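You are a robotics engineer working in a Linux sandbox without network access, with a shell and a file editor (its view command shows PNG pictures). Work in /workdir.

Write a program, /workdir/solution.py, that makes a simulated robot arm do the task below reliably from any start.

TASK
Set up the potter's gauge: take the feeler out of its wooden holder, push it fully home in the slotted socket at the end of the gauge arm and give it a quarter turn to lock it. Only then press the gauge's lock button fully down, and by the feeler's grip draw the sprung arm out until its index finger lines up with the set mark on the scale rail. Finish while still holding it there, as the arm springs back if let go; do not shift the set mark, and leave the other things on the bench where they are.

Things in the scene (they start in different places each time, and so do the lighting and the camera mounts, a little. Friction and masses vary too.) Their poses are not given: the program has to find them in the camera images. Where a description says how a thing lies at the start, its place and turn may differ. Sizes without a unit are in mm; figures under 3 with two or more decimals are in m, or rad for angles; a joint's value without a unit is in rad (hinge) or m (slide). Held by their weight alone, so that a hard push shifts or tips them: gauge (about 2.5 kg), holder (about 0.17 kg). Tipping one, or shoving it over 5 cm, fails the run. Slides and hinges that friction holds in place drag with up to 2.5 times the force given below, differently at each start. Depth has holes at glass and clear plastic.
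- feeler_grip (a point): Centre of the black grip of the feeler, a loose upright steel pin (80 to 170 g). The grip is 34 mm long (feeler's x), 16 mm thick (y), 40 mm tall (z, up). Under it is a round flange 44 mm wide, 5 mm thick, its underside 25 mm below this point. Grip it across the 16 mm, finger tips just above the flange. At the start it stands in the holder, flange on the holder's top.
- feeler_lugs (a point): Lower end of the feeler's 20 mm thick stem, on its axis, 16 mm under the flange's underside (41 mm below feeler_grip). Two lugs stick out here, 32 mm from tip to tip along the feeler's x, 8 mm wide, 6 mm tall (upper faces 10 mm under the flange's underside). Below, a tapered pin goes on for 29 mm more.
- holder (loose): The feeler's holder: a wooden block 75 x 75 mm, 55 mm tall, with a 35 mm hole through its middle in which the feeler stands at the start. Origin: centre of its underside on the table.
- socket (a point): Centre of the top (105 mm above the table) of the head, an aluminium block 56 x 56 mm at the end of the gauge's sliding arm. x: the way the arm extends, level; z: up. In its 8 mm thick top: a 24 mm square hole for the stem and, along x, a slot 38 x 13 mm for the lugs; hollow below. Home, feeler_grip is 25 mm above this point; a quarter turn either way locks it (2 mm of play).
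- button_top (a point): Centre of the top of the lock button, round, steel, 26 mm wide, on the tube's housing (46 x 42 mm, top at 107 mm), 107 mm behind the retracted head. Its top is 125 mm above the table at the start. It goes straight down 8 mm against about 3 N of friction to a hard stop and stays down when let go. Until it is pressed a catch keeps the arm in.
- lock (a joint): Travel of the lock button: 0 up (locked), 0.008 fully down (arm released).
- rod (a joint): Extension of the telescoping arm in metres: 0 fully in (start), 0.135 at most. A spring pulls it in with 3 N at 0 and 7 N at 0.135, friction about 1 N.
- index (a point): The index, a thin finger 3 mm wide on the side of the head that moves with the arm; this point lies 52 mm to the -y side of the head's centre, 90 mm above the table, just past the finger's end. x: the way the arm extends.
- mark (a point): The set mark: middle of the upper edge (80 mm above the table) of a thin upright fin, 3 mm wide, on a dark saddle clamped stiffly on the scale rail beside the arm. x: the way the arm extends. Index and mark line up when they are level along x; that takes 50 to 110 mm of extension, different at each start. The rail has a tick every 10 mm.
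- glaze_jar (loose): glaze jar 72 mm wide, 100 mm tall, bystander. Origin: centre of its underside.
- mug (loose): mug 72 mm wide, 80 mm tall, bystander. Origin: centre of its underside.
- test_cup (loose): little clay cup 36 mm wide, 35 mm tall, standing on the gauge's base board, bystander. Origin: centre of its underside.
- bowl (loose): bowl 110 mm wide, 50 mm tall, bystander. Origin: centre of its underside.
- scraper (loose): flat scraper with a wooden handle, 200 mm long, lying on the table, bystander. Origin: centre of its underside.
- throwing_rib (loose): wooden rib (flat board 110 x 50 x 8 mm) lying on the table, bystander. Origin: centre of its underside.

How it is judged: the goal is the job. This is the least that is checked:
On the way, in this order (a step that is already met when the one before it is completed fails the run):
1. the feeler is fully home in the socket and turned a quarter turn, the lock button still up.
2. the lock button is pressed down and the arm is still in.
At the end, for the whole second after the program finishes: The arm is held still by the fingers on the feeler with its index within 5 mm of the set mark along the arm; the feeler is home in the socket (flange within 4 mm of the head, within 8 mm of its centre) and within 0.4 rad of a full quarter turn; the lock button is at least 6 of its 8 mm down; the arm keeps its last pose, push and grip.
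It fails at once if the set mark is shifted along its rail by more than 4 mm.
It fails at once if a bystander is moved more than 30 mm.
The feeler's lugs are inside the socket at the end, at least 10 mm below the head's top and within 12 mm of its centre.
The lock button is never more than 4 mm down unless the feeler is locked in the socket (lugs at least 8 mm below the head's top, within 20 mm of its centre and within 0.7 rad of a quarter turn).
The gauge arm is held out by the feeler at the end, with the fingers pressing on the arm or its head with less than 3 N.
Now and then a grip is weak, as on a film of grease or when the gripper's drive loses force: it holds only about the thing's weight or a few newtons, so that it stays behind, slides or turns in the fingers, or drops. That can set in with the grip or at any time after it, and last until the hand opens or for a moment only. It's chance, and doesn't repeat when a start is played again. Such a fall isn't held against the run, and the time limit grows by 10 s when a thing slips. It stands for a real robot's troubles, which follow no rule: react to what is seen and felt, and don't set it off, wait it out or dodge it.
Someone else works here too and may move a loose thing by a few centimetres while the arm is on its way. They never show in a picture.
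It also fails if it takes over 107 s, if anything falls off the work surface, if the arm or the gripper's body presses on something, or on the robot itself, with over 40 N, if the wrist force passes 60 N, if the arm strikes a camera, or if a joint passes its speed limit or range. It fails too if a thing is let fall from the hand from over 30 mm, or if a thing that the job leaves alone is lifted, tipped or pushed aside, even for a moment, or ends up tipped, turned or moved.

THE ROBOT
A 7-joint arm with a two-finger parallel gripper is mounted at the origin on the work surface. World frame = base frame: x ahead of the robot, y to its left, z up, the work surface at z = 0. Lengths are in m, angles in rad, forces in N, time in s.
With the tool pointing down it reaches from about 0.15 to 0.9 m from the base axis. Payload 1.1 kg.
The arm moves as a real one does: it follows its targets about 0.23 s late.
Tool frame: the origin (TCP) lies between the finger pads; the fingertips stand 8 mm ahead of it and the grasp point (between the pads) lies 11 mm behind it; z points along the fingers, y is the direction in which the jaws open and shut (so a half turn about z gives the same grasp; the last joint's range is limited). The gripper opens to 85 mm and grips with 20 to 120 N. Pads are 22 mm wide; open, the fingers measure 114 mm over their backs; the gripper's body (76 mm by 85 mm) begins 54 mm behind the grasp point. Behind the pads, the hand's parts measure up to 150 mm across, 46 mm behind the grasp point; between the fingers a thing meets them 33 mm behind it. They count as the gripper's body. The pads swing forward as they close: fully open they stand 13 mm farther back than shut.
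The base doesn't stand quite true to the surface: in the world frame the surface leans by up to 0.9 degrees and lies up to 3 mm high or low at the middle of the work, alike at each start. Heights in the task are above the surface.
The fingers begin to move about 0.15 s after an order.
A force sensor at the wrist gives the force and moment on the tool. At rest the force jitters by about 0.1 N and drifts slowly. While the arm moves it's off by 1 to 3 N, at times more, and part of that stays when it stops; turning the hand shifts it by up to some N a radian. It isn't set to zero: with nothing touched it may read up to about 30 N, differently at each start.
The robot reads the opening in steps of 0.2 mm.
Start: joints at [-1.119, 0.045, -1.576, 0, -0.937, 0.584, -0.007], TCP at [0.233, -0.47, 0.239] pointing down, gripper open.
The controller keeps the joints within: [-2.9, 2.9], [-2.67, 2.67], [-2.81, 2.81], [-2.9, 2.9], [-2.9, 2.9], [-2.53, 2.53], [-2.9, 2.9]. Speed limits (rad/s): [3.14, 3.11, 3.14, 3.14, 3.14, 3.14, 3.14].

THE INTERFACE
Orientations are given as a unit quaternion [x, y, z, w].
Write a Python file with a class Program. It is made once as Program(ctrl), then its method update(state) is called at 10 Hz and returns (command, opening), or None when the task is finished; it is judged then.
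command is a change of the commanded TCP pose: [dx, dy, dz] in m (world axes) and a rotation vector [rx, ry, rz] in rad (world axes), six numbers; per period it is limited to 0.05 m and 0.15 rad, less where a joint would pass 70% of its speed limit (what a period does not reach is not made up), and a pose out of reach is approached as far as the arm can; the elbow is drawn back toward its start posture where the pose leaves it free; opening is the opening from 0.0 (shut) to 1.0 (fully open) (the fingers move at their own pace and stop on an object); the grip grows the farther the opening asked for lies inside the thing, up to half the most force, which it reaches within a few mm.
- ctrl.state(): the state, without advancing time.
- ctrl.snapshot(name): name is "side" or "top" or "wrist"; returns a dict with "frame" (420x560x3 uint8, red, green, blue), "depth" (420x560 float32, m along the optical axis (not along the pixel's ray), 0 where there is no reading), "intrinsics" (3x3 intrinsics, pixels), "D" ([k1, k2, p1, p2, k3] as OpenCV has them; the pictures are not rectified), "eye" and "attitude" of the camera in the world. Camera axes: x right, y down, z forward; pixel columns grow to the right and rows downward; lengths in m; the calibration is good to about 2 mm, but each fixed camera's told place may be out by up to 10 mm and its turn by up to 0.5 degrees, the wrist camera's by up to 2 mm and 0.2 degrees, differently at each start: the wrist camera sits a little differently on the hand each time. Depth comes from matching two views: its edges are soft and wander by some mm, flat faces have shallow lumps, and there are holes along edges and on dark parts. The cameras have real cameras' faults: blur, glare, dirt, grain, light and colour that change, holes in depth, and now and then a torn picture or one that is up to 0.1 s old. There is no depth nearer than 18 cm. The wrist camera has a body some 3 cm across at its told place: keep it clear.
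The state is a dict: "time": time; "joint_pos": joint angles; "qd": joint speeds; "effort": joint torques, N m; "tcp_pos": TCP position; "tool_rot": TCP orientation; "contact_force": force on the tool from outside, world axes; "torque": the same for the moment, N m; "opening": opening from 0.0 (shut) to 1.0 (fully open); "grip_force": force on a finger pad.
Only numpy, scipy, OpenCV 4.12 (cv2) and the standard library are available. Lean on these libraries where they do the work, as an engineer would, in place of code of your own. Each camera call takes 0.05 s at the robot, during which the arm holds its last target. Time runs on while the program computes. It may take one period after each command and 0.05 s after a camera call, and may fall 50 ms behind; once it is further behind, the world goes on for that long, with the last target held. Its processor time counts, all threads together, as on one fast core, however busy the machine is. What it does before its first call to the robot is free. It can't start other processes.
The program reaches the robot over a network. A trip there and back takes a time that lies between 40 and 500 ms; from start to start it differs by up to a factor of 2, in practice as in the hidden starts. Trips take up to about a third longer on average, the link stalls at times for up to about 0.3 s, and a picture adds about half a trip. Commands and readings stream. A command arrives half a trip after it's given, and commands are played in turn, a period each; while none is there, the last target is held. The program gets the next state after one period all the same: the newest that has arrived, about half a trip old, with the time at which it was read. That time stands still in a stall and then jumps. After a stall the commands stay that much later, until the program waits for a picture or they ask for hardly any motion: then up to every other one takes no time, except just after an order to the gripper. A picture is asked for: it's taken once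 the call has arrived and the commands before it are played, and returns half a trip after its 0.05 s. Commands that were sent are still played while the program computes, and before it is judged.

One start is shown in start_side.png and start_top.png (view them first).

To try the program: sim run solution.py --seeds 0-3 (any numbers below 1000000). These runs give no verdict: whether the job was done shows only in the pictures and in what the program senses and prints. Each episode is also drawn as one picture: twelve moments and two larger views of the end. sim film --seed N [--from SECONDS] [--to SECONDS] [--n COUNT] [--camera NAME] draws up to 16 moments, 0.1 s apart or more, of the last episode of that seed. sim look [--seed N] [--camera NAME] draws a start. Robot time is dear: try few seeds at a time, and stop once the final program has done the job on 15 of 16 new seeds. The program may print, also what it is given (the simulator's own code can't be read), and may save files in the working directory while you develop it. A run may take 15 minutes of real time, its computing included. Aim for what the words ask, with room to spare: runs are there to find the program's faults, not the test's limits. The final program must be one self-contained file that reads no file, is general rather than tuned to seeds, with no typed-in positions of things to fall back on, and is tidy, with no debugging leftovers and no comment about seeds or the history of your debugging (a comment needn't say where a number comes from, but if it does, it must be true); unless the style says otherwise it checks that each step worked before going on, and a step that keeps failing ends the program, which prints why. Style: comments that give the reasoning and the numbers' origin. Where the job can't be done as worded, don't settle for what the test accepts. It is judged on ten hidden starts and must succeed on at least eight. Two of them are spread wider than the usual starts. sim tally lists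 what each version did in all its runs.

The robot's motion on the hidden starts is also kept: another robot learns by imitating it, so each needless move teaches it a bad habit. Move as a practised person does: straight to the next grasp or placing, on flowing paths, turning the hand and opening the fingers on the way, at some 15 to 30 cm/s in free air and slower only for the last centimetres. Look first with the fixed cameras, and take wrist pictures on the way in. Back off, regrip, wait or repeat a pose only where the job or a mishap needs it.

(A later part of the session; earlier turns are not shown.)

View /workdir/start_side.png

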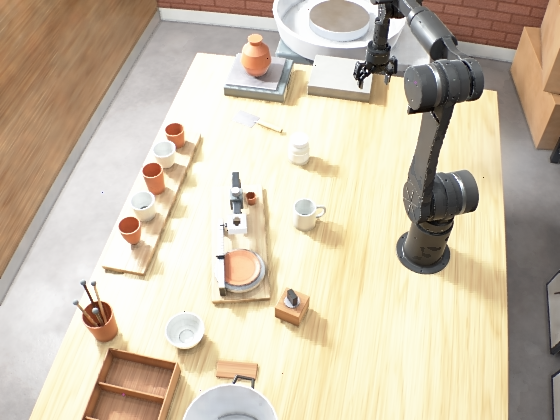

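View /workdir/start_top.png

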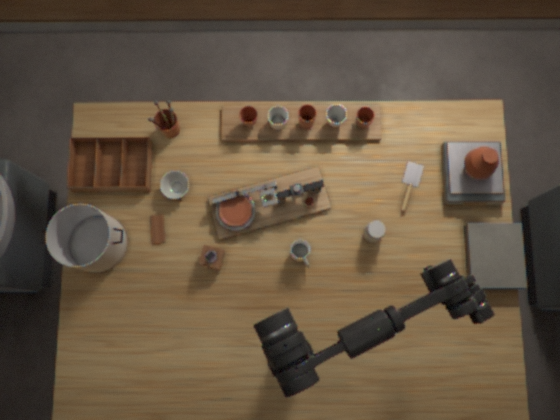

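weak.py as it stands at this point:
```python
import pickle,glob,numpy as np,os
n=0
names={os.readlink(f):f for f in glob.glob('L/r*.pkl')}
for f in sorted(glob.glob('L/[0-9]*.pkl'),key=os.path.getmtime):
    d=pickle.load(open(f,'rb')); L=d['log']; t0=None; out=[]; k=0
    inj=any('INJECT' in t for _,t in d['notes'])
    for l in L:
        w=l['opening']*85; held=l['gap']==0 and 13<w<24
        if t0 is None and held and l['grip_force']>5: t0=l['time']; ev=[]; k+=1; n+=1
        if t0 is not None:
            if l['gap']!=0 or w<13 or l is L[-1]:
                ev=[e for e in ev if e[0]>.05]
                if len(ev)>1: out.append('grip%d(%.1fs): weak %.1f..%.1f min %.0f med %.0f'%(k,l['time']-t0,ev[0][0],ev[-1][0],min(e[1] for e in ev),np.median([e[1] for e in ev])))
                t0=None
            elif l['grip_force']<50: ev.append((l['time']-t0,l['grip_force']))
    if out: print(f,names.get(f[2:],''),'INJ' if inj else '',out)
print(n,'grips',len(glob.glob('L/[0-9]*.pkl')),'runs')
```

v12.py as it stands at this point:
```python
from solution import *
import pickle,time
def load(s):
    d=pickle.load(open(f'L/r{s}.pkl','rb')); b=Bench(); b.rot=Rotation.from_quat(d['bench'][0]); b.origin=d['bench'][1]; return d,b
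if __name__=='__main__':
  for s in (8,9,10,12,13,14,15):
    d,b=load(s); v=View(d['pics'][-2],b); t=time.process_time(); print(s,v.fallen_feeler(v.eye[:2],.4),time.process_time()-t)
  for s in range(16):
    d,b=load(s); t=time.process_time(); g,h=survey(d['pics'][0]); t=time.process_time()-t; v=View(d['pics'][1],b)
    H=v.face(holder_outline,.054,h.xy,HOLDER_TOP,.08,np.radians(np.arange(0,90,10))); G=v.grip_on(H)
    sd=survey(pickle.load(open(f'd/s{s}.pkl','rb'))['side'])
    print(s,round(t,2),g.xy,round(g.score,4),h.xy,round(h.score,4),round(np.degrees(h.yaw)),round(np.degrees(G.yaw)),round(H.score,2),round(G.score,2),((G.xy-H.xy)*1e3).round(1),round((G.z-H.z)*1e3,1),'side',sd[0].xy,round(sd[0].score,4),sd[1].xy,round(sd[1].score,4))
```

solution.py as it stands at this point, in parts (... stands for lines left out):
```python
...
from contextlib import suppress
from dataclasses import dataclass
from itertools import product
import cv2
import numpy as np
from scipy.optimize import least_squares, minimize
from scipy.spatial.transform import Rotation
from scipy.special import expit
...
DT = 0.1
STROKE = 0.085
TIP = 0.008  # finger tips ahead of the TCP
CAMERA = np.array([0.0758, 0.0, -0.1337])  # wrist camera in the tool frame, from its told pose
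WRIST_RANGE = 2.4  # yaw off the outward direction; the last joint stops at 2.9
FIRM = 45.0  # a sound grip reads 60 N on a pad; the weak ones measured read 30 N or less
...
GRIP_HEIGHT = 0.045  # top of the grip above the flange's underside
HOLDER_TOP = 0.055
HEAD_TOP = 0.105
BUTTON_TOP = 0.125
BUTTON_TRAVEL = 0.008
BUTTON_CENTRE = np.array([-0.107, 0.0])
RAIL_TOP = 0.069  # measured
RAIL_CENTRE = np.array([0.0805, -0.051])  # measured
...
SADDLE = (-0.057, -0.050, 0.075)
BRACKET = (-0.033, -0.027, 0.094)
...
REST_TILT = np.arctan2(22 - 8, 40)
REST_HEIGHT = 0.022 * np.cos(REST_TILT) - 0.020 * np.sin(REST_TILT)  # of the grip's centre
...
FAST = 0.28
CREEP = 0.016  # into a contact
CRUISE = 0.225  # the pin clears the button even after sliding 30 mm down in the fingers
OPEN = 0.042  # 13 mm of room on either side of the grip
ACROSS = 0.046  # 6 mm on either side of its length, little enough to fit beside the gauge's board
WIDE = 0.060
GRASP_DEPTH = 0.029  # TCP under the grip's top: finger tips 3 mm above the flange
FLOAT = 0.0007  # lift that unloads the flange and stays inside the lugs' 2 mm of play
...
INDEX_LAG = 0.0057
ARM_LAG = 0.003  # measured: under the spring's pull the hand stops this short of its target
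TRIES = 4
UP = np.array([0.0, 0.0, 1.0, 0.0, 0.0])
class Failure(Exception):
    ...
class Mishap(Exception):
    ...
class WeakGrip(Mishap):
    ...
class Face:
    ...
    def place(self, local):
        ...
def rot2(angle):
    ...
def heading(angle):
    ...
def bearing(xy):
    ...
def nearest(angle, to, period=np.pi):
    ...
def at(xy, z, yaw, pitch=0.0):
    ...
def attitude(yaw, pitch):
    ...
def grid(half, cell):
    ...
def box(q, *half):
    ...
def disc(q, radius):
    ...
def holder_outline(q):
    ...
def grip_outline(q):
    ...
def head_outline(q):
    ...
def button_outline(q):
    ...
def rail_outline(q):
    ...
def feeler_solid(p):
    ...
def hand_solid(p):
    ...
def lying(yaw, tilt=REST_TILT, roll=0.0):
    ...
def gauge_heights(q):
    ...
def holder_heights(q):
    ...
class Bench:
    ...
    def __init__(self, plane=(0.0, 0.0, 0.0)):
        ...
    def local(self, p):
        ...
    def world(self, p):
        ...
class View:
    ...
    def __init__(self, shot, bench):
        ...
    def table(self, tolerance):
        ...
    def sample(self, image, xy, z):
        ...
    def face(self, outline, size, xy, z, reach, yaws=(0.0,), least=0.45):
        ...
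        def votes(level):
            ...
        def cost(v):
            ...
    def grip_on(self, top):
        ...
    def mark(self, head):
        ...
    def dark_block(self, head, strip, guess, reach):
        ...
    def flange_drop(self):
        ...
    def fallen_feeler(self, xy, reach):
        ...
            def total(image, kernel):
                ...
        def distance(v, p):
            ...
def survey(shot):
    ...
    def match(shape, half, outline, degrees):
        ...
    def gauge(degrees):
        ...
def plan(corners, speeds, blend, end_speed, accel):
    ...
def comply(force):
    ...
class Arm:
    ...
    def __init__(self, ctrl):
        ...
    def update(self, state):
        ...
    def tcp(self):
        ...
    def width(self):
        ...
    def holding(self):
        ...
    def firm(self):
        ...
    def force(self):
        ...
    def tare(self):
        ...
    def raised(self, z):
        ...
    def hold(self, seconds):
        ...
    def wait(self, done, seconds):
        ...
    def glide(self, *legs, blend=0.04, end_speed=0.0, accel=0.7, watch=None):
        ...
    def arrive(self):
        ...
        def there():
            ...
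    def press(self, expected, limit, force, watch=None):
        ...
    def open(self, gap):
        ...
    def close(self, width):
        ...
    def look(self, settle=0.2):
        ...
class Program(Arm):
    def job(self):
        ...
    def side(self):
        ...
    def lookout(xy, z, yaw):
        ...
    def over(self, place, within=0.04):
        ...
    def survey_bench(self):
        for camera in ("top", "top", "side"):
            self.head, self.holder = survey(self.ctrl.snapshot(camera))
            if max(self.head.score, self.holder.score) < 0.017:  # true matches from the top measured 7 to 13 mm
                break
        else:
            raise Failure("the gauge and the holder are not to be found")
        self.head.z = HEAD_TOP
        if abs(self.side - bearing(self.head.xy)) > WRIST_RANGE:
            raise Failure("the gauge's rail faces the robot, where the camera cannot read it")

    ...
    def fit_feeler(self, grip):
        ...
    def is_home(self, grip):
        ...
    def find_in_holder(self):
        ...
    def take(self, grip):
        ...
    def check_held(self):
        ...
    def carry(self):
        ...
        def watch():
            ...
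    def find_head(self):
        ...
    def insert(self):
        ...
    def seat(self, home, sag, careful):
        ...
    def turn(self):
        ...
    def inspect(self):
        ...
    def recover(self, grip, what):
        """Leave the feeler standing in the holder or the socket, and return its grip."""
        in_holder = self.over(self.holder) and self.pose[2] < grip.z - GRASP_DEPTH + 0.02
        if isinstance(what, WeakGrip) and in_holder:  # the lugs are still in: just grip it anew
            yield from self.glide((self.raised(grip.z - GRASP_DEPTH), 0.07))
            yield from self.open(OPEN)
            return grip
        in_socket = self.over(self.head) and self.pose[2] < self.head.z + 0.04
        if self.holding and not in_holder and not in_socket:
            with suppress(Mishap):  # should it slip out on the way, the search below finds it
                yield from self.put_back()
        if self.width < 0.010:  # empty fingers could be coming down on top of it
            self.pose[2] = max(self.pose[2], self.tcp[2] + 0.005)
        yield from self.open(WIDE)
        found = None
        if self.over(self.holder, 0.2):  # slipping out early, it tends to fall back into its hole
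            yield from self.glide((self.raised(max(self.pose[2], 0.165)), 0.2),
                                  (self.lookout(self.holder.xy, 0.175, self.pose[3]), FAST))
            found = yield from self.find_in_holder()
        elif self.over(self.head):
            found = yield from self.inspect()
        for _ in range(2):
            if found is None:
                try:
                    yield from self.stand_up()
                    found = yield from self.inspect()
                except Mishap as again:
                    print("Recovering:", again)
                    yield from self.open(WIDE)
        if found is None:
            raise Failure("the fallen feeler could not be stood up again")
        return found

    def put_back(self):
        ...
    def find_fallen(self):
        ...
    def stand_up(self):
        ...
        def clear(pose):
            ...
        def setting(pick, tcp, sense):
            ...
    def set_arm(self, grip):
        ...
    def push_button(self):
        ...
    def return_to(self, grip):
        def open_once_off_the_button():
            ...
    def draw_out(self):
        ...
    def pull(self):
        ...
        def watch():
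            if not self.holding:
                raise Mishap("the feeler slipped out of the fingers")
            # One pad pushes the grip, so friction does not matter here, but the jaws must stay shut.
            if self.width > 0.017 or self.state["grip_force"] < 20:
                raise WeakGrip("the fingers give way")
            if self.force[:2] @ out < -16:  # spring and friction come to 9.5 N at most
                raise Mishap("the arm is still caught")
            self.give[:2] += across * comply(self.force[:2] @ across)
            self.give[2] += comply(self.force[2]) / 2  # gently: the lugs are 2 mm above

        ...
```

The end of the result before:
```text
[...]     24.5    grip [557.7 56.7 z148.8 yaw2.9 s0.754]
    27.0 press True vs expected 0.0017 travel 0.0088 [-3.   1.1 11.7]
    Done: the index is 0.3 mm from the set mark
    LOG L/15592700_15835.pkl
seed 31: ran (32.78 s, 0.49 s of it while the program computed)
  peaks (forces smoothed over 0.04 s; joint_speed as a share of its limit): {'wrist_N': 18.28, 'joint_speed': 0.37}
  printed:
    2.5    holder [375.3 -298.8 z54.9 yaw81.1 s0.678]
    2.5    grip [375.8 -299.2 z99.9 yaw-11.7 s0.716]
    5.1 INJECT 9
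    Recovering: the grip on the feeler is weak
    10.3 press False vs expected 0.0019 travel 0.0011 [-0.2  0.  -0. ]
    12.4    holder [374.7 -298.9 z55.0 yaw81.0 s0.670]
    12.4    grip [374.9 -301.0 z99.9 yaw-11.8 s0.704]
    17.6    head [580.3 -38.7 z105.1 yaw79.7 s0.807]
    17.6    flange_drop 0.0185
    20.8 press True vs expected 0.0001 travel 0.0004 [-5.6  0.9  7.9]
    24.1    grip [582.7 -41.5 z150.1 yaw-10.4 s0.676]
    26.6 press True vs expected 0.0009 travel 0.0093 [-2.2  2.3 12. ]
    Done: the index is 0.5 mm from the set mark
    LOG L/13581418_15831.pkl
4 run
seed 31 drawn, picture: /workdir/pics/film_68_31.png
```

```bash
cd /workdir; python3 weak.py | grep -v INJ | tail -9; cat > v15.py <<'E'
from v12 import *
for s in range(16):
    d=pickle.load(open(f'd/s{s}.pkl','rb')); o=[]
    g,h=survey(d['top'])
    for cam in ('top','side'):
        p=dict(d[cam]); v=View(p,Bench()); m=(np.linalg.norm(v.points[...,:2]-h.xy,axis=-1)<.09); p['depth']=np.where(m,0,p['depth']).astype(np.float32)
        o.append(round(survey(p)[1].score,4))
    print(s,round(h.score,4),o)
E
python3 v15.py
```

```text
L/13972088_9624.pkl L/r1.pkl  ['grip1(11.0s): weak 0.7..10.9 min 27 med 29']
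L/14109507_11526.pkl   ['grip1(10.2s): weak 0.3..10.1 min 13 med 17']
L/15127486_20494.pkl   ['grip1(1.6s): weak 0.3..1.5 min 4 med 5']
L/17390960_27724.pkl L/r18.pkl  ['grip2(0.9s): weak 0.3..0.8 min 14 med 15']
L/14109507_31485.pkl L/r2.pkl  ['grip2(0.7s): weak 0.3..0.6 min 4 med 4']
L/13430372_12281.pkl L/r22.pkl  ['grip1(0.5s): weak 0.2..0.4 min 7 med 7']
L/16833193_12278.pkl L/r21.pkl  ['grip1(0.7s): weak 0.3..0.6 min 7 med 8']
L/16716890_15833.pkl L/r29.pkl  ['grip1(0.7s): weak 0.3..0.6 min 14 med 14']
90 grips 44 runs
0 0.0087 [np.float32(0.0178), np.float32(0.0182)]
1 0.0072 [np.float32(0.0167), np.float32(0.0205)]
2 0.0089 [np.float32(0.0181), np.float32(0.0202)]
3 0.0081 [np.float32(0.0159), np.float32(0.0189)]
4 0.0088 [np.float32(0.0184), np.float32(0.02)]
5 0.0094 [np.float32(0.018), np.float32(0.0191)]
6 0.0108 [np.float32(0.0181), np.float32(0.0192)]
7 0.0095 [np.float32(0.0186), np.float32(0.0191)]
8 0.0079 [np.float32(0.0179), np.float32(0.0189)]
9 0.0105 [np.float32(0.0189), np.float32(0.0184)]
10 0.0101 [np.float32(0.0153), np.float32(0.0204)]
11 0.0076 [np.float32(0.019), np.float32(0.0184)]
12 0.0106 [np.float32(0.0169), np.float32(0.0209)]
13 0.0091 [np.float32(0.0182), np.float32(0.0202)]
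14 0.0125 [np.float32(0.0168), np.float32(0.0183)]
15 0.0095 [np.float32(0.0155), np.float32(0.0196)]
```

```bash
cd /workdir; python3 - <<'E'
s=open('solution.py').read()
def rep(a,b):
    global s
    assert a in s,a
    s=s.replace(a,b)
a=s.index('        for camera in ("top", "top", "side"):'); b=s.index("        self.head.z = HEAD_TOP")
s=s[:a]+'''        """One picture from the top is enough, unless it is torn or the arm hides the holder."""
        heads, holders = [], []
        # Each limit lies between the scores measured for the holder and for its best look-alike.
        for camera, limit in (("top", 0.014), ("side", 0.0175), ("top", 0.014)):
            head, holder = survey(self.ctrl.snapshot(camera))
            heads.append(head)
            holders.append((holder.score / limit, holder))
            self.head = min(heads, key=lambda face: face.score)
            doubt, self.holder = min(holders, key=lambda pair: pair[0])
            if self.head.score < 0.016 and doubt < 1:
                break
        if self.head.score > 0.022:  # a doubtful holder is left for the wrist camera to judge
            raise Failure("the gauge is not to be found")
'''+s[b:]
rep('''        in_holder = self.over(self.holder) and self.pose[2] < grip.z - GRASP_DEPTH + 0.02
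        if isinstance(what, WeakGrip) and in_holder:  # the lugs are still in: just grip it anew
            yield from self.glide((self.raised(grip.z - GRASP_DEPTH), 0.07))
''','''        grasp = self.holder.z + GRIP_HEIGHT - GRASP_DEPTH
        in_holder = self.over(self.holder) and self.pose[2] < grasp + 0.02
        if isinstance(what, WeakGrip) and in_holder:  # the lugs are still in: just grip it anew
            yield from self.glide((self.raised(grip.z - GRASP_DEPTH), 0.07))
''')
rep('''        if self.over(self.holder, 0.2):  # slipping out early, it tends to fall back into its hole
''','''        if self.over(self.head):
            found = yield from self.inspect()
        elif self.over(self.holder, 0.2):  # slipping out early, it tends to fall back into its hole
''')
rep('''        elif self.over(self.head):
            found = yield from self.inspect()
        for _''','''        for _''')
rep("# gently: the lugs are 2 mm above","# gently: there is only 2 mm of play")
open('solution.py','w').write(s)
E
awk 'length>120' solution.py | wc -l; awk 'length>120{print FILENAME":"FNR": "length}' solution.py; sed -n '/^class Program/,$p' solution.py
```

```text
5
solution.py:704: 121
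solution.py:711: 126
solution.py:761: 126
solution.py:887: 125
solution.py:945: 125
class Program(Arm):

    def job(self):
        self.survey_bench()
        self.gap = WIDE
        yield from self.glide((self.lookout(self.holder.xy, 0.17, self.holder.yaw), FAST))
        grip = yield from self.find_in_holder()
        if grip is None:
            raise Failure("no feeler is to be seen in the holder")
        grip = yield from self.fit_feeler(grip)
        yield from self.set_arm(grip)

    @property
    def side(self):
        """The yaw for the locked feeler that has the camera over the rail."""
        return self.head.yaw - np.pi / 2

    @staticmethod
    def lookout(xy, z, yaw):
        """A pose just short of a place, so that the fingers and what they hold do not hide it."""
        return at(xy - 0.035 * heading(yaw), z, yaw)

    def over(self, place, within=0.04):
        return np.linalg.norm(self.pose[:2] - place.xy) < within

    def survey_bench(self):
        """One picture from the top is enough, unless it is torn or the arm hides the holder."""
        heads, holders = [], []
        # Each limit lies between the scores measured for the holder and for its best look-alike.
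        for camera, limit in (("top", 0.014), ("side", 0.0175), ("top", 0.014)):
            head, holder = survey(self.ctrl.snapshot(camera))
            heads.append(head)
            holders.append((holder.score / limit, holder))
            self.head = min(heads, key=lambda face: face.score)
            doubt, self.holder = min(holders, key=lambda pair: pair[0])
            if self.head.score < 0.016 and doubt < 1:
                break
        if self.head.score > 0.022:  # a doubtful holder is left for the wrist camera to judge
            raise Failure("the gauge is not to be found")
        self.head.z = HEAD_TOP
        if abs(self.side - bearing(self.head.xy)) > WRIST_RANGE:
            raise Failure("the gauge's rail faces the robot, where the camera cannot read it")

    # The feeler: from the holder into the socket.

    def fit_feeler(self, grip):
        """Get the feeler locked in the socket, from wherever it stands, and return its grip."""
        for _ in range(TRIES + 2):
            try:
                yield from self.take(grip)
                if not self.is_home(grip):
                    yield from self.carry()
                    yield from self.insert()
                yield from self.turn()
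                grip = yield from self.inspect()
                if grip is None:
                    raise Mishap("the feeler is not in the socket")
            except Mishap as what:
                print("Recovering:", what)
                grip = yield from self.recover(grip, what)
            if self.is_home(grip) and abs(nearest(grip.yaw - self.side, 0.0)) < 0.25:
                return grip
        raise Failure("the feeler could not be locked in the socket")

    def is_home(self, grip):
        return (np.linalg.norm(grip.xy - self.head.xy) < 0.012
                and abs(grip.z - self.head.z - GRIP_HEIGHT) < 0.004)

    def find_in_holder(self):
        """The grip of the feeler in the holder, which may have been moved since it was last seen."""
        for attempt in range(3):
            view = yield from self.look()
            holder = view.face(holder_outline, 0.054, self.holder.xy, HOLDER_TOP, 0.08, np.radians(np.arange(0, 90, 10)))
            if holder:
                self.holder = holder
                grip = view.grip_on(holder)
                if grip and grip.score > (0.3 if attempt else 0.5):
                    return grip
            if attempt == 0:  # perhaps behind the fingers: look from higher up and farther back
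                yield from self.glide((self.lookout(self.holder.xy - 0.03 * heading(self.pose[3]), 0.21, self.pose[3]), FAST))
        return None

    def take(self, grip):
        """Grasp the standing feeler across its 16 mm, and note where it is in the hand."""
        yaw = nearest(grip.yaw, self.pose[3])
        if abs(yaw - bearing(grip.xy)) > WRIST_RANGE:
            yaw = nearest(yaw, bearing(grip.xy))
        self.gap = OPEN
        if self.pose[2] > grip.z:
            yield from self.glide((at(grip.xy, grip.z + 0.022, yaw), 0.2),
                                  (at(grip.xy, grip.z - GRASP_DEPTH, yaw), 0.12), blend=0.025)
        self.tare()
        yield from self.close(0.016)
        # The jaws centre it across its thickness; along its length it stays where it stood.
        self.ahead = (grip.xy - self.tcp[:2]) @ heading(yaw)
        self.flange = self.tcp[2] - (grip.z - GRIP_HEIGHT)
        proud = grip.z - GRIP_HEIGHT - (self.head if self.over(self.head) else self.holder).z
        self.shaky = proud > 0.004  # hung up on its lugs, it may have been leaning

    def check_held(self):
        if not self.holding:
            raise Mishap("the feeler slipped out of the fingers")
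        self.shaky |= not self.firm

    def carry(self):
        """Straight up out of the hole, then over to the socket, lining the lugs up with the slot."""
        start = self.pose.copy()
        ends = [self.lookout(self.head.xy, CRUISE - 0.01, yaw) for yaw in (self.head.yaw, self.head.yaw - np.pi)]
        end = min(ends, key=lambda e: np.linalg.norm(e[:2] - start[:2]) + 0.03 * abs(e[3] - start[3]))

        def watch():
            self.check_held()
            # Near the holder a weak grip is mended there; farther on, the socket is the place to go.
            if not self.firm and self.over(self.holder, 0.10):
                raise WeakGrip("the grip on the feeler is weak")

        # Slow while the lugs are in the hole: they have only 1.5 mm of room.
        yield from self.glide((start + 0.012 * UP, 0.07), (self.raised(CRUISE), 0.2), (end, FAST),
                              blend=0.07, accel=0.5, watch=watch)

    def find_head(self):
        for attempt in range(TRIES):
            view = yield from self.look(0.3)
            yaws = self.head.yaw + np.radians(np.arange(-9, 10, 3))
            head = view.face(head_outline, 0.04, self.head.xy, HEAD_TOP, 0.05, yaws, least=0.55)
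            if head:
                self.head = head
                return view
            if attempt == 0:
                yield from self.glide((self.lookout(self.head.xy - 0.03 * heading(self.pose[3]), CRUISE, self.pose[3]), FAST))
        raise Mishap("the socket is not to be seen")

    def insert(self):
        view = yield from self.find_head()
        self.check_held()
        drop = view.flange_drop()
        sag = drop - self.flange if drop and drop - self.flange > 0.004 else 0.0  # less is noise
        yaw = nearest(self.head.yaw, self.pose[3])
        home = at(self.head.xy - self.ahead * heading(yaw), self.head.z + self.flange + sag, yaw)
        yield from self.seat(home, sag, self.shaky or sag > 0)

    def seat(self, home, sag, careful):
        """Push the feeler home; its tapered pin steers the hand sideways by what is felt.

        The pin's tip reaches the head 45 mm above home and the lugs 16 mm above. The hand slows
        for the lugs, or for the tip already if the feeler may sit askew in the fingers.
        """
        doubt = 0.005 if careful else 0.0
        self.tare()
        yield from self.glide((home + (0.056 + doubt) * UP, 0.15), (home + (0.052 if careful else 0.019) * UP, 0.07),
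                              blend=0.015, end_speed=CREEP, watch=self.check_held)
        untried = [home[3] + quarter * np.pi / 2 for quarter in range(4)]
        while True:
            # A feeler that has slid down may slide back up before the push is felt.
            if not (yield from self.press(home[2] + doubt, home[2] - sag - 0.010, 4.5, self.check_held)):
                raise Mishap("the flange did not meet the head")
            if self.tcp[2] < home[2] + 0.004 + doubt:
                return
            if not untried:
                raise Mishap("the feeler does not go into the socket")
            # Stopped early: ease off and try 3 mm to one side, first the way it was being pushed.
            way = max(untried, key=lambda angle: heading(angle) @ self.force[:2])
            untried.remove(way)
            clear = self.pose + 0.005 * UP
            yield from self.glide((clear, 0.05), (np.r_[home[:2] + 0.003 * heading(way), clear[2:]], 0.05), blend=0.002)
            yield from self.hold(0.3)
            yield from self.wait(lambda: self.force[2] < 3, 1.0)

    def turn(self):
        """The quarter turn, about the feeler's own axis."""
        self.pose[2] = self.tcp[2] + FLOAT
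        axis = self.pose[:2] + self.ahead * heading(self.pose[3])
        yield from self.glide((at(axis - self.ahead * heading(self.side), self.pose[2], self.side), FAST))
        yield from self.hold(0.1)  # the hand is 0.23 s late, the fingers only 0.15 s

    def inspect(self):
        """Let go, and on the way to the button measure the gauge. Returns the grip, if it is there."""
        if self.gap == 0:
            self.gap = OPEN
            yield from self.hold(0.2)
        # From 0.2 m up, the grip's top is just beyond the 18 cm where depth begins.
        yield from self.glide((self.raised(max(self.pose[2], 0.195)), 0.2),
                              (at(self.head.place(np.array([-0.06, 0])), 0.2, self.side), FAST))
        for attempt in range(TRIES):
            view = yield from self.look()
            head = self.head
            rail = view.face(rail_outline, 0.125, head.place(RAIL_CENTRE), RAIL_TOP, 0.025,
                             head.yaw + np.radians([-3, -1.5, 0, 1.5, 3]))
            if rail:  # the long rail gives the arm's direction far better than the head does
                head = Face(rail.place(-RAIL_CENTRE), rail.z + HEAD_TOP - RAIL_TOP, rail.yaw, rail.score)
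                up, down = (view.face(button_outline, 0.013, head.place(BUTTON_CENTRE), head.z - HEAD_TOP + z, 0.01)
                            for z in (BUTTON_TOP, BUTTON_TOP - BUTTON_TRAVEL))
                mark, grip = view.mark(head), view.grip_on(head)
                if (up or down) and mark is not None and (grip or attempt):
                    self.head, self.button, self.mark = head, up or down, mark
                    return grip
            if attempt == 1:  # glare and dirt on the lens move off with a change of place
                yield from self.glide((at(self.head.place(np.array([-0.02, 0.01])), 0.215, self.side), FAST))
        raise Failure("the rail, the button and the set mark cannot all be made out")

    # Mishaps with the feeler.

    def recover(self, grip, what):
        """Leave the feeler standing in the holder or the socket, and return its grip."""
        grasp = self.holder.z + GRIP_HEIGHT - GRASP_DEPTH
        in_holder = self.over(self.holder) and self.pose[2] < grasp + 0.02
        if isinstance(what, WeakGrip) and in_holder:  # the lugs are still in: just grip it anew
            yield from self.glide((self.raised(grip.z - GRASP_DEPTH), 0.07))
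            yield from self.open(OPEN)
            return grip
        in_socket = self.over(self.head) and self.pose[2] < self.head.z + 0.04
        if self.holding and not in_holder and not in_socket:
            with suppress(Mishap):  # should it slip out on the way, the search below finds it
                yield from self.put_back()
        if self.width < 0.010:  # empty fingers could be coming down on top of it
            self.pose[2] = max(self.pose[2], self.tcp[2] + 0.005)
        yield from self.open(WIDE)
        found = None
        if self.over(self.head):
            found = yield from self.inspect()
        elif self.over(self.holder, 0.2):  # slipping out early, it tends to fall back into its hole
            yield from self.glide((self.raised(max(self.pose[2], 0.165)), 0.2),
                                  (self.lookout(self.holder.xy, 0.175, self.pose[3]), FAST))
            found = yield from self.find_in_holder()
        for _ in range(2):
            if found is None:
                try:
                    yield from self.stand_up()
                    found = yield from self.inspect()
                except Mishap as again:
                    print("Recovering:", again)
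                    yield from self.open(WIDE)
        if found is None:
            raise Failure("the fallen feeler could not be stood up again")
        return found

    def put_back(self):
        """Lower the feeler into the holder by feel, as it may have slid down in the fingers."""
        yaw = self.pose[3]
        home = at(self.holder.xy - self.ahead * heading(yaw), self.holder.z + self.flange, yaw)
        if self.over(self.holder):  # the readings are late: see first whether it came along at all
            yield from self.hold(0.6)
        else:
            yield from self.glide((self.raised(max(self.pose[2], CRUISE - 0.01)), 0.1),
                                  (np.r_[home[:2], CRUISE - 0.01, home[3:]], FAST), accel=0.5, watch=self.check_held)
        self.tare()
        yield from self.glide((np.r_[home[:2], min(self.pose[2], home[2] + 0.048), home[3:]], 0.12),
                              end_speed=CREEP, accel=0.5, watch=self.check_held)
        yield from self.press(home[2], home[2], 4.5, self.check_held)

    def find_fallen(self):
        """Search from high up, then look from close by. Returns its pose and the points seen."""
        fell_at = self.pose[:2].copy()
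        clouds = []
        for x in (0.0, -0.2, 0.2):  # a picture covers about 0.4 m of x and the whole carry in y
            yield from self.glide((self.raised(max(self.pose[2], 0.25)), 0.2), (at(fell_at + [x - 0.06, 0], 0.3, 0.0), FAST))
            yield from self.arrive()
            view = yield from self.look(0.0)
            clouds.append(view.cloud[::2])
            fallen = view.fallen_feeler(view.eye[:2], 0.4)
            if fallen:
                yield from self.glide((at(fallen[0][:2] - [0.06, 0], 0.19, 0.0), FAST))
                view = yield from self.look(0.4)
                fallen = view.fallen_feeler(fallen[0][:2], 0.11)
            if fallen:
                return fallen, np.vstack(clouds + [view.cloud[::2]])
        raise Failure("the feeler fell, and is not to be seen lying in the open")

    def stand_up(self):
        """Pick up a fallen feeler and set it into the socket.

        It has to swing through some 110 degrees, more than the hand can pitch to one side, so it
        is taken across its 34 mm with the hand leaning one way and set in leaning the other.
        """
        (centre, toward, tilt), cloud = yield from self.find_fallen()
        yield from self.glide((self.lookout(self.head.xy, CRUISE, self.side), FAST))
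        view = yield from self.find_head()
        cloud = np.vstack([cloud, view.cloud[::2]])
        cloud = cloud[(cloud[:, 2] > 0.004) & (cloud[:, 2] < 0.3)]
        cloud = cloud[feeler_solid((cloud - centre) @ lying(toward, tilt).as_matrix()) > 0.005]

        def clear(pose):
            """A few stray points lie along every depth edge, so those do not count."""
            return (hand_solid((cloud - pose[:3]) @ attitude(*pose[3:]).as_matrix()) < 0).sum() < 8

        def setting(pick, tcp, sense):
            """The pose that has the feeler home, given where the hand was when it closed."""
            pitch = pick[4] - sense * (np.pi / 2 + tilt)
            offset = attitude(*pick[3:]).inv().apply(tcp - centre) * [1, 0, 1]
            home = np.r_[self.head.xy, self.head.z + 0.025] + attitude(self.side, pitch).apply(offset)
            return np.r_[home, self.side, pitch]

        # Picked with the camera on top (-1), it is set in from beyond the gauge, which keeps the
        # wrist away from its singularity but needs the reach; else (+1) from the robot's side.
        senses = (-1, 1) if np.linalg.norm(self.head.xy) < 0.62 else (1, -1)
        for aside, lean, sense in product((0.0, 0.003, -0.003), np.radians([45, 55, 32]), senses):
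            yaw = nearest(toward + (np.pi if sense > 0 else 0), bearing(centre), 2 * np.pi)
            # 5 mm above the grip's centre, the finger tips are just off the ground.
            pick = at(centre[:2] + aside * heading(yaw + np.pi / 2), centre[2] + 0.005, yaw, sense * lean)
            back = pick - np.r_[0.04 * attitude(*pick[3:]).apply([0, 0, 1]), 0, 0]
            path = [pick, (pick + back) / 2, back, back + 0.04 * UP, back + 0.08 * UP, setting(pick, pick[:3], sense)]
            if abs(yaw - bearing(centre)) < WRIST_RANGE and all(map(clear, path)):
                break
        else:
            raise Failure("the feeler fell where the hand cannot get at it")

        self.gap = ACROSS
        yield from self.glide((np.r_[back[:2], CRUISE, back[3:]], FAST), (back, 0.15))
        yield from self.arrive()
        yield from self.glide((pick, 0.06))
        yield from self.hold(0.3)
        yield from self.close(0.034)
        home = setting(pick, self.tcp, sense)
        yield from self.glide((self.raised(CRUISE + 0.02), 0.15), (home + 0.11 * UP, FAST), accel=0.5, watch=self.check_held)
        yield from self.arrive()
        yield from self.seat(home, 0.0, True)
        yield from self.open(WIDE)

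    # The button and the sliding arm.

    def set_arm(self, grip):
        for _ in range(TRIES):
            try:
                yield from self.push_button()
                yield from self.return_to(grip)
                yield from self.draw_out()
                return
            except Mishap as what:
                print("Recovering:", what)
                yield from self.open(OPEN)
                grip = yield from self.inspect()
                if grip is None:
                    raise Failure("the feeler has come out of the socket")
        raise Failure("the arm could not be drawn out to the mark")

    def push_button(self):
        """Press with shut fingers until the hard stop is felt."""
        travel = self.button.z - (self.head.z - HEAD_TOP + BUTTON_TOP - BUTTON_TRAVEL)
        if travel < 0.0015:
            return
        touch = at(self.button.xy, self.button.z + TIP, self.side)
        self.gap = 0.0
        self.tare()
        # The camera's heights may be 3 mm out, so the slow part starts 4 mm early.
        yield from self.glide((touch + 0.03 * UP, 0.2), (touch + 0.004 * UP, 0.1), end_speed=CREEP)
        # Its friction is at most 7.5 N; 11.5 N is clear of that and of the sensor's error.
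        stopped = yield from self.press(touch[2] - travel - 0.0005, touch[2] - travel - 0.008, 11.5)
        if not stopped or self.last_free - self.tcp[2] < travel - 0.002:
            yield from self.glide((touch + 0.015 * UP, 0.1))
            raise Mishap("the button did not go all the way down")

    def return_to(self, grip):
        def open_once_off_the_button():
            if self.pose[2] > 0.15:
                self.gap = OPEN

        yield from self.glide((self.raised(max(self.pose[2], 0.185)), 0.2), (at(grip.xy, 0.185, self.side), FAST),
                              (at(grip.xy, grip.z - GRASP_DEPTH, self.side), 0.13), watch=open_once_off_the_button)

    def draw_out(self):
        """Grip and pull. If that goes wrong, ease the arm back in rather than let it snap back."""
        start = self.pose.copy()
        for _ in range(TRIES):
            self.tare()
            yield from self.close(0.016)
            try:
                yield from self.pull()
                return
            except Mishap as what:
                if self.holding:
                    yield from self.glide((start, 0.09))
                if not isinstance(what, WeakGrip):
                    raise
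                print("Recovering:", what)
                yield from self.open(OPEN)
        raise Failure("the grip keeps giving way")

    def pull(self):
        """Draw the arm to where the mark was measured, then check index against mark by eye."""
        head = self.head
        out, across = heading(head.yaw), heading(head.yaw + np.pi / 2)
        along = np.r_[out, 0, 0, 0]
        self.pose[2] = self.tcp[2] + FLOAT

        def watch():
            if not self.holding:
                raise Mishap("the feeler slipped out of the fingers")
            # One pad pushes the grip, so friction does not matter here, but the jaws must stay shut.
            if self.width > 0.017 or self.state["grip_force"] < 20:
                raise WeakGrip("the fingers give way")
            if self.force[:2] @ out < -16:  # spring and friction come to 9.5 N at most
                raise Mishap("the arm is still caught")
            self.give[:2] += across * comply(self.force[:2] @ across)
            self.give[2] += comply(self.force[2]) / 2  # gently: there is only 2 mm of play

        goal = self.pose + along * (self.mark + INDEX_LAG + ARM_LAG - (self.pose[:2] - head.xy) @ out)
        yield from self.glide((goal - 0.01 * along, 0.09), (goal, 0.04), blend=0.01, watch=watch)
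        for attempt in range(TRIES + 1):
            view = yield from self.look(0.4)
            watch()
            expected = (self.tcp[:2] - head.xy) @ out - INDEX_LAG
            index = view.dark_block(head, BRACKET, expected, 0.007)
            mark = view.dark_block(head, SADDLE, self.mark, 0.008)
            if attempt == 0 and None in (index, mark):
                continue
            # If one stays lost in shadow or glare, the earlier measure of it is good to about 1 mm.
            short = (self.mark if mark is None else mark) - (expected if index is None else index)
            if abs(short) < 0.0015:
                print(f"Done: the index is {abs(short) * 1000:.1f} mm from the set mark")
                return
            yield from self.glide((self.pose + short * along, 0.03), watch=watch)
        raise Failure("the index does not settle on the set mark")
```

```bash
cd /workdir; python3 - <<'E'
s=open('solution.py').read()
def rep(a,b):
    global s
    assert a in s,a
    s=s.replace(a,b)
rep('''            holder = view.face(holder_outline, 0.054, self.holder.xy, HOLDER_TOP, 0.08, np.radians(np.arange(0, 90, 10)))
''','''            yaws = np.radians(np.arange(0, 90, 10))
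            holder = view.face(holder_outline, 0.054, self.holder.xy, HOLDER_TOP, 0.08, yaws)
''')
rep("def lookout(xy, z, yaw):","def lookout(xy, z, yaw, short=0.035):")
rep("at(xy - 0.035 * heading(yaw), z, yaw)","at(xy - short * heading(yaw), z, yaw)")
rep("self.lookout(self.holder.xy - 0.03 * heading(self.pose[3]), 0.21, self.pose[3])","self.lookout(self.holder.xy, 0.21, self.pose[3], 0.065)")
rep("self.lookout(self.head.xy - 0.03 * heading(self.pose[3]), CRUISE, self.pose[3])","self.lookout(self.head.xy, CRUISE, self.pose[3], 0.065)")
rep("0.25)), 0.2), (at(fell_at","0.25)), 0.2),\n                                  (at(fell_at")
rep("(home + 0.11 * UP, FAST), accel=0.5, watch","(home + 0.11 * UP, FAST),\n                              accel=0.5, watch")
rep("        for x in (0.0, -0.2, 0.2):","        for x in (0.0, -0.2, 0.2):")
open('solution.py','w').write(s)
E
awk 'length>120' solution.py; wc -l solution.py; sim run solution.py --seeds 100-107 | tee fin1.txt
```

```text
1046 solution.py
seed 100: ran (24.54 s, 0.45 s of it while the program computed)
  peaks (forces smoothed over 0.04 s; joint_speed as a share of its limit): {'wrist_N': 21.2, 'joint_speed': 0.37}
  printed:
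    Done: the index is 0.5 mm from the set mark
seed 101: ran (24.85 s, 0.45 s of it while the program computed)
  peaks (forces smoothed over 0.04 s; joint_speed as a share of its limit): {'wrist_N': 13.71, 'joint_speed': 0.37}
  printed:
    Done: the index is 1.0 mm from the set mark
seed 102: ran (23.78 s, 0.56 s of it while the program computed)
  peaks (forces smoothed over 0.04 s; joint_speed as a share of its limit): {'wrist_N': 18.09, 'joint_speed': 0.37}
  printed:
    Done: the index is 1.0 mm from the set mark
seed 103: ran (26.83 s, 0.47 s of it while the program computed)
  peaks (forces smoothed over 0.04 s; joint_speed as a share of its limit): {'wrist_N': 18.85, 'joint_speed': 0.37}
  printed:
    Done: the index is 0.8 mm from the set mark
seed 104: ran (25.06 s, 0.65 s of it while the program computed)
  peaks (forces smoothed over 0.04 s; joint_speed as a share of its limit): {'wrist_N': 17.82, 'joint_speed': 0.37}
  printed:
    Done: the index is 0.5 mm from the set mark
seed 105: ran (23.76 s, 0.58 s of it while the program computed)
  peaks (forces smoothed over 0.04 s; joint_speed as a share of its limit): {'wrist_N': 17.63, 'joint_speed': 0.37}
  printed:
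    Done: the index is 0.3 mm from the set mark
seed 106: ran (28.45 s, 0.47 s of it while the program computed)
  peaks (forces smoothed over 0.04 s; joint_speed as a share of its limit): {'wrist_N': 19.5, 'joint_speed': 0.37}
  printed:
    Recovering: the fingers give way
    Done: the index is 0.2 mm from the set mark
seed 107: ran (24.22 s, 0.4 s of it while the program computed)
  peaks (forces smoothed over 0.04 s; joint_speed as a share of its limit): {'wrist_N': 16.2, 'joint_speed': 0.37}
  printed:
    Done: the index is 0.2 mm from the set mark
seed 100 drawn, picture: /workdir/pics/film_76_100.png
seed 101 drawn, picture: /workdir/pics/film_76_101.png
seed 102 drawn, picture: /workdir/pics/film_76_102.png
seed 103 drawn, picture: /workdir/pics/film_76_103.png
seed 104 drawn, picture: /workdir/pics/film_76_104.png
seed 105 drawn, picture: /workdir/pics/film_76_105.png
seed 106 drawn, picture: /workdir/pics/film_76_106.png
seed 107 drawn, picture: /workdir/pics/film_76_107.png
8 run
```

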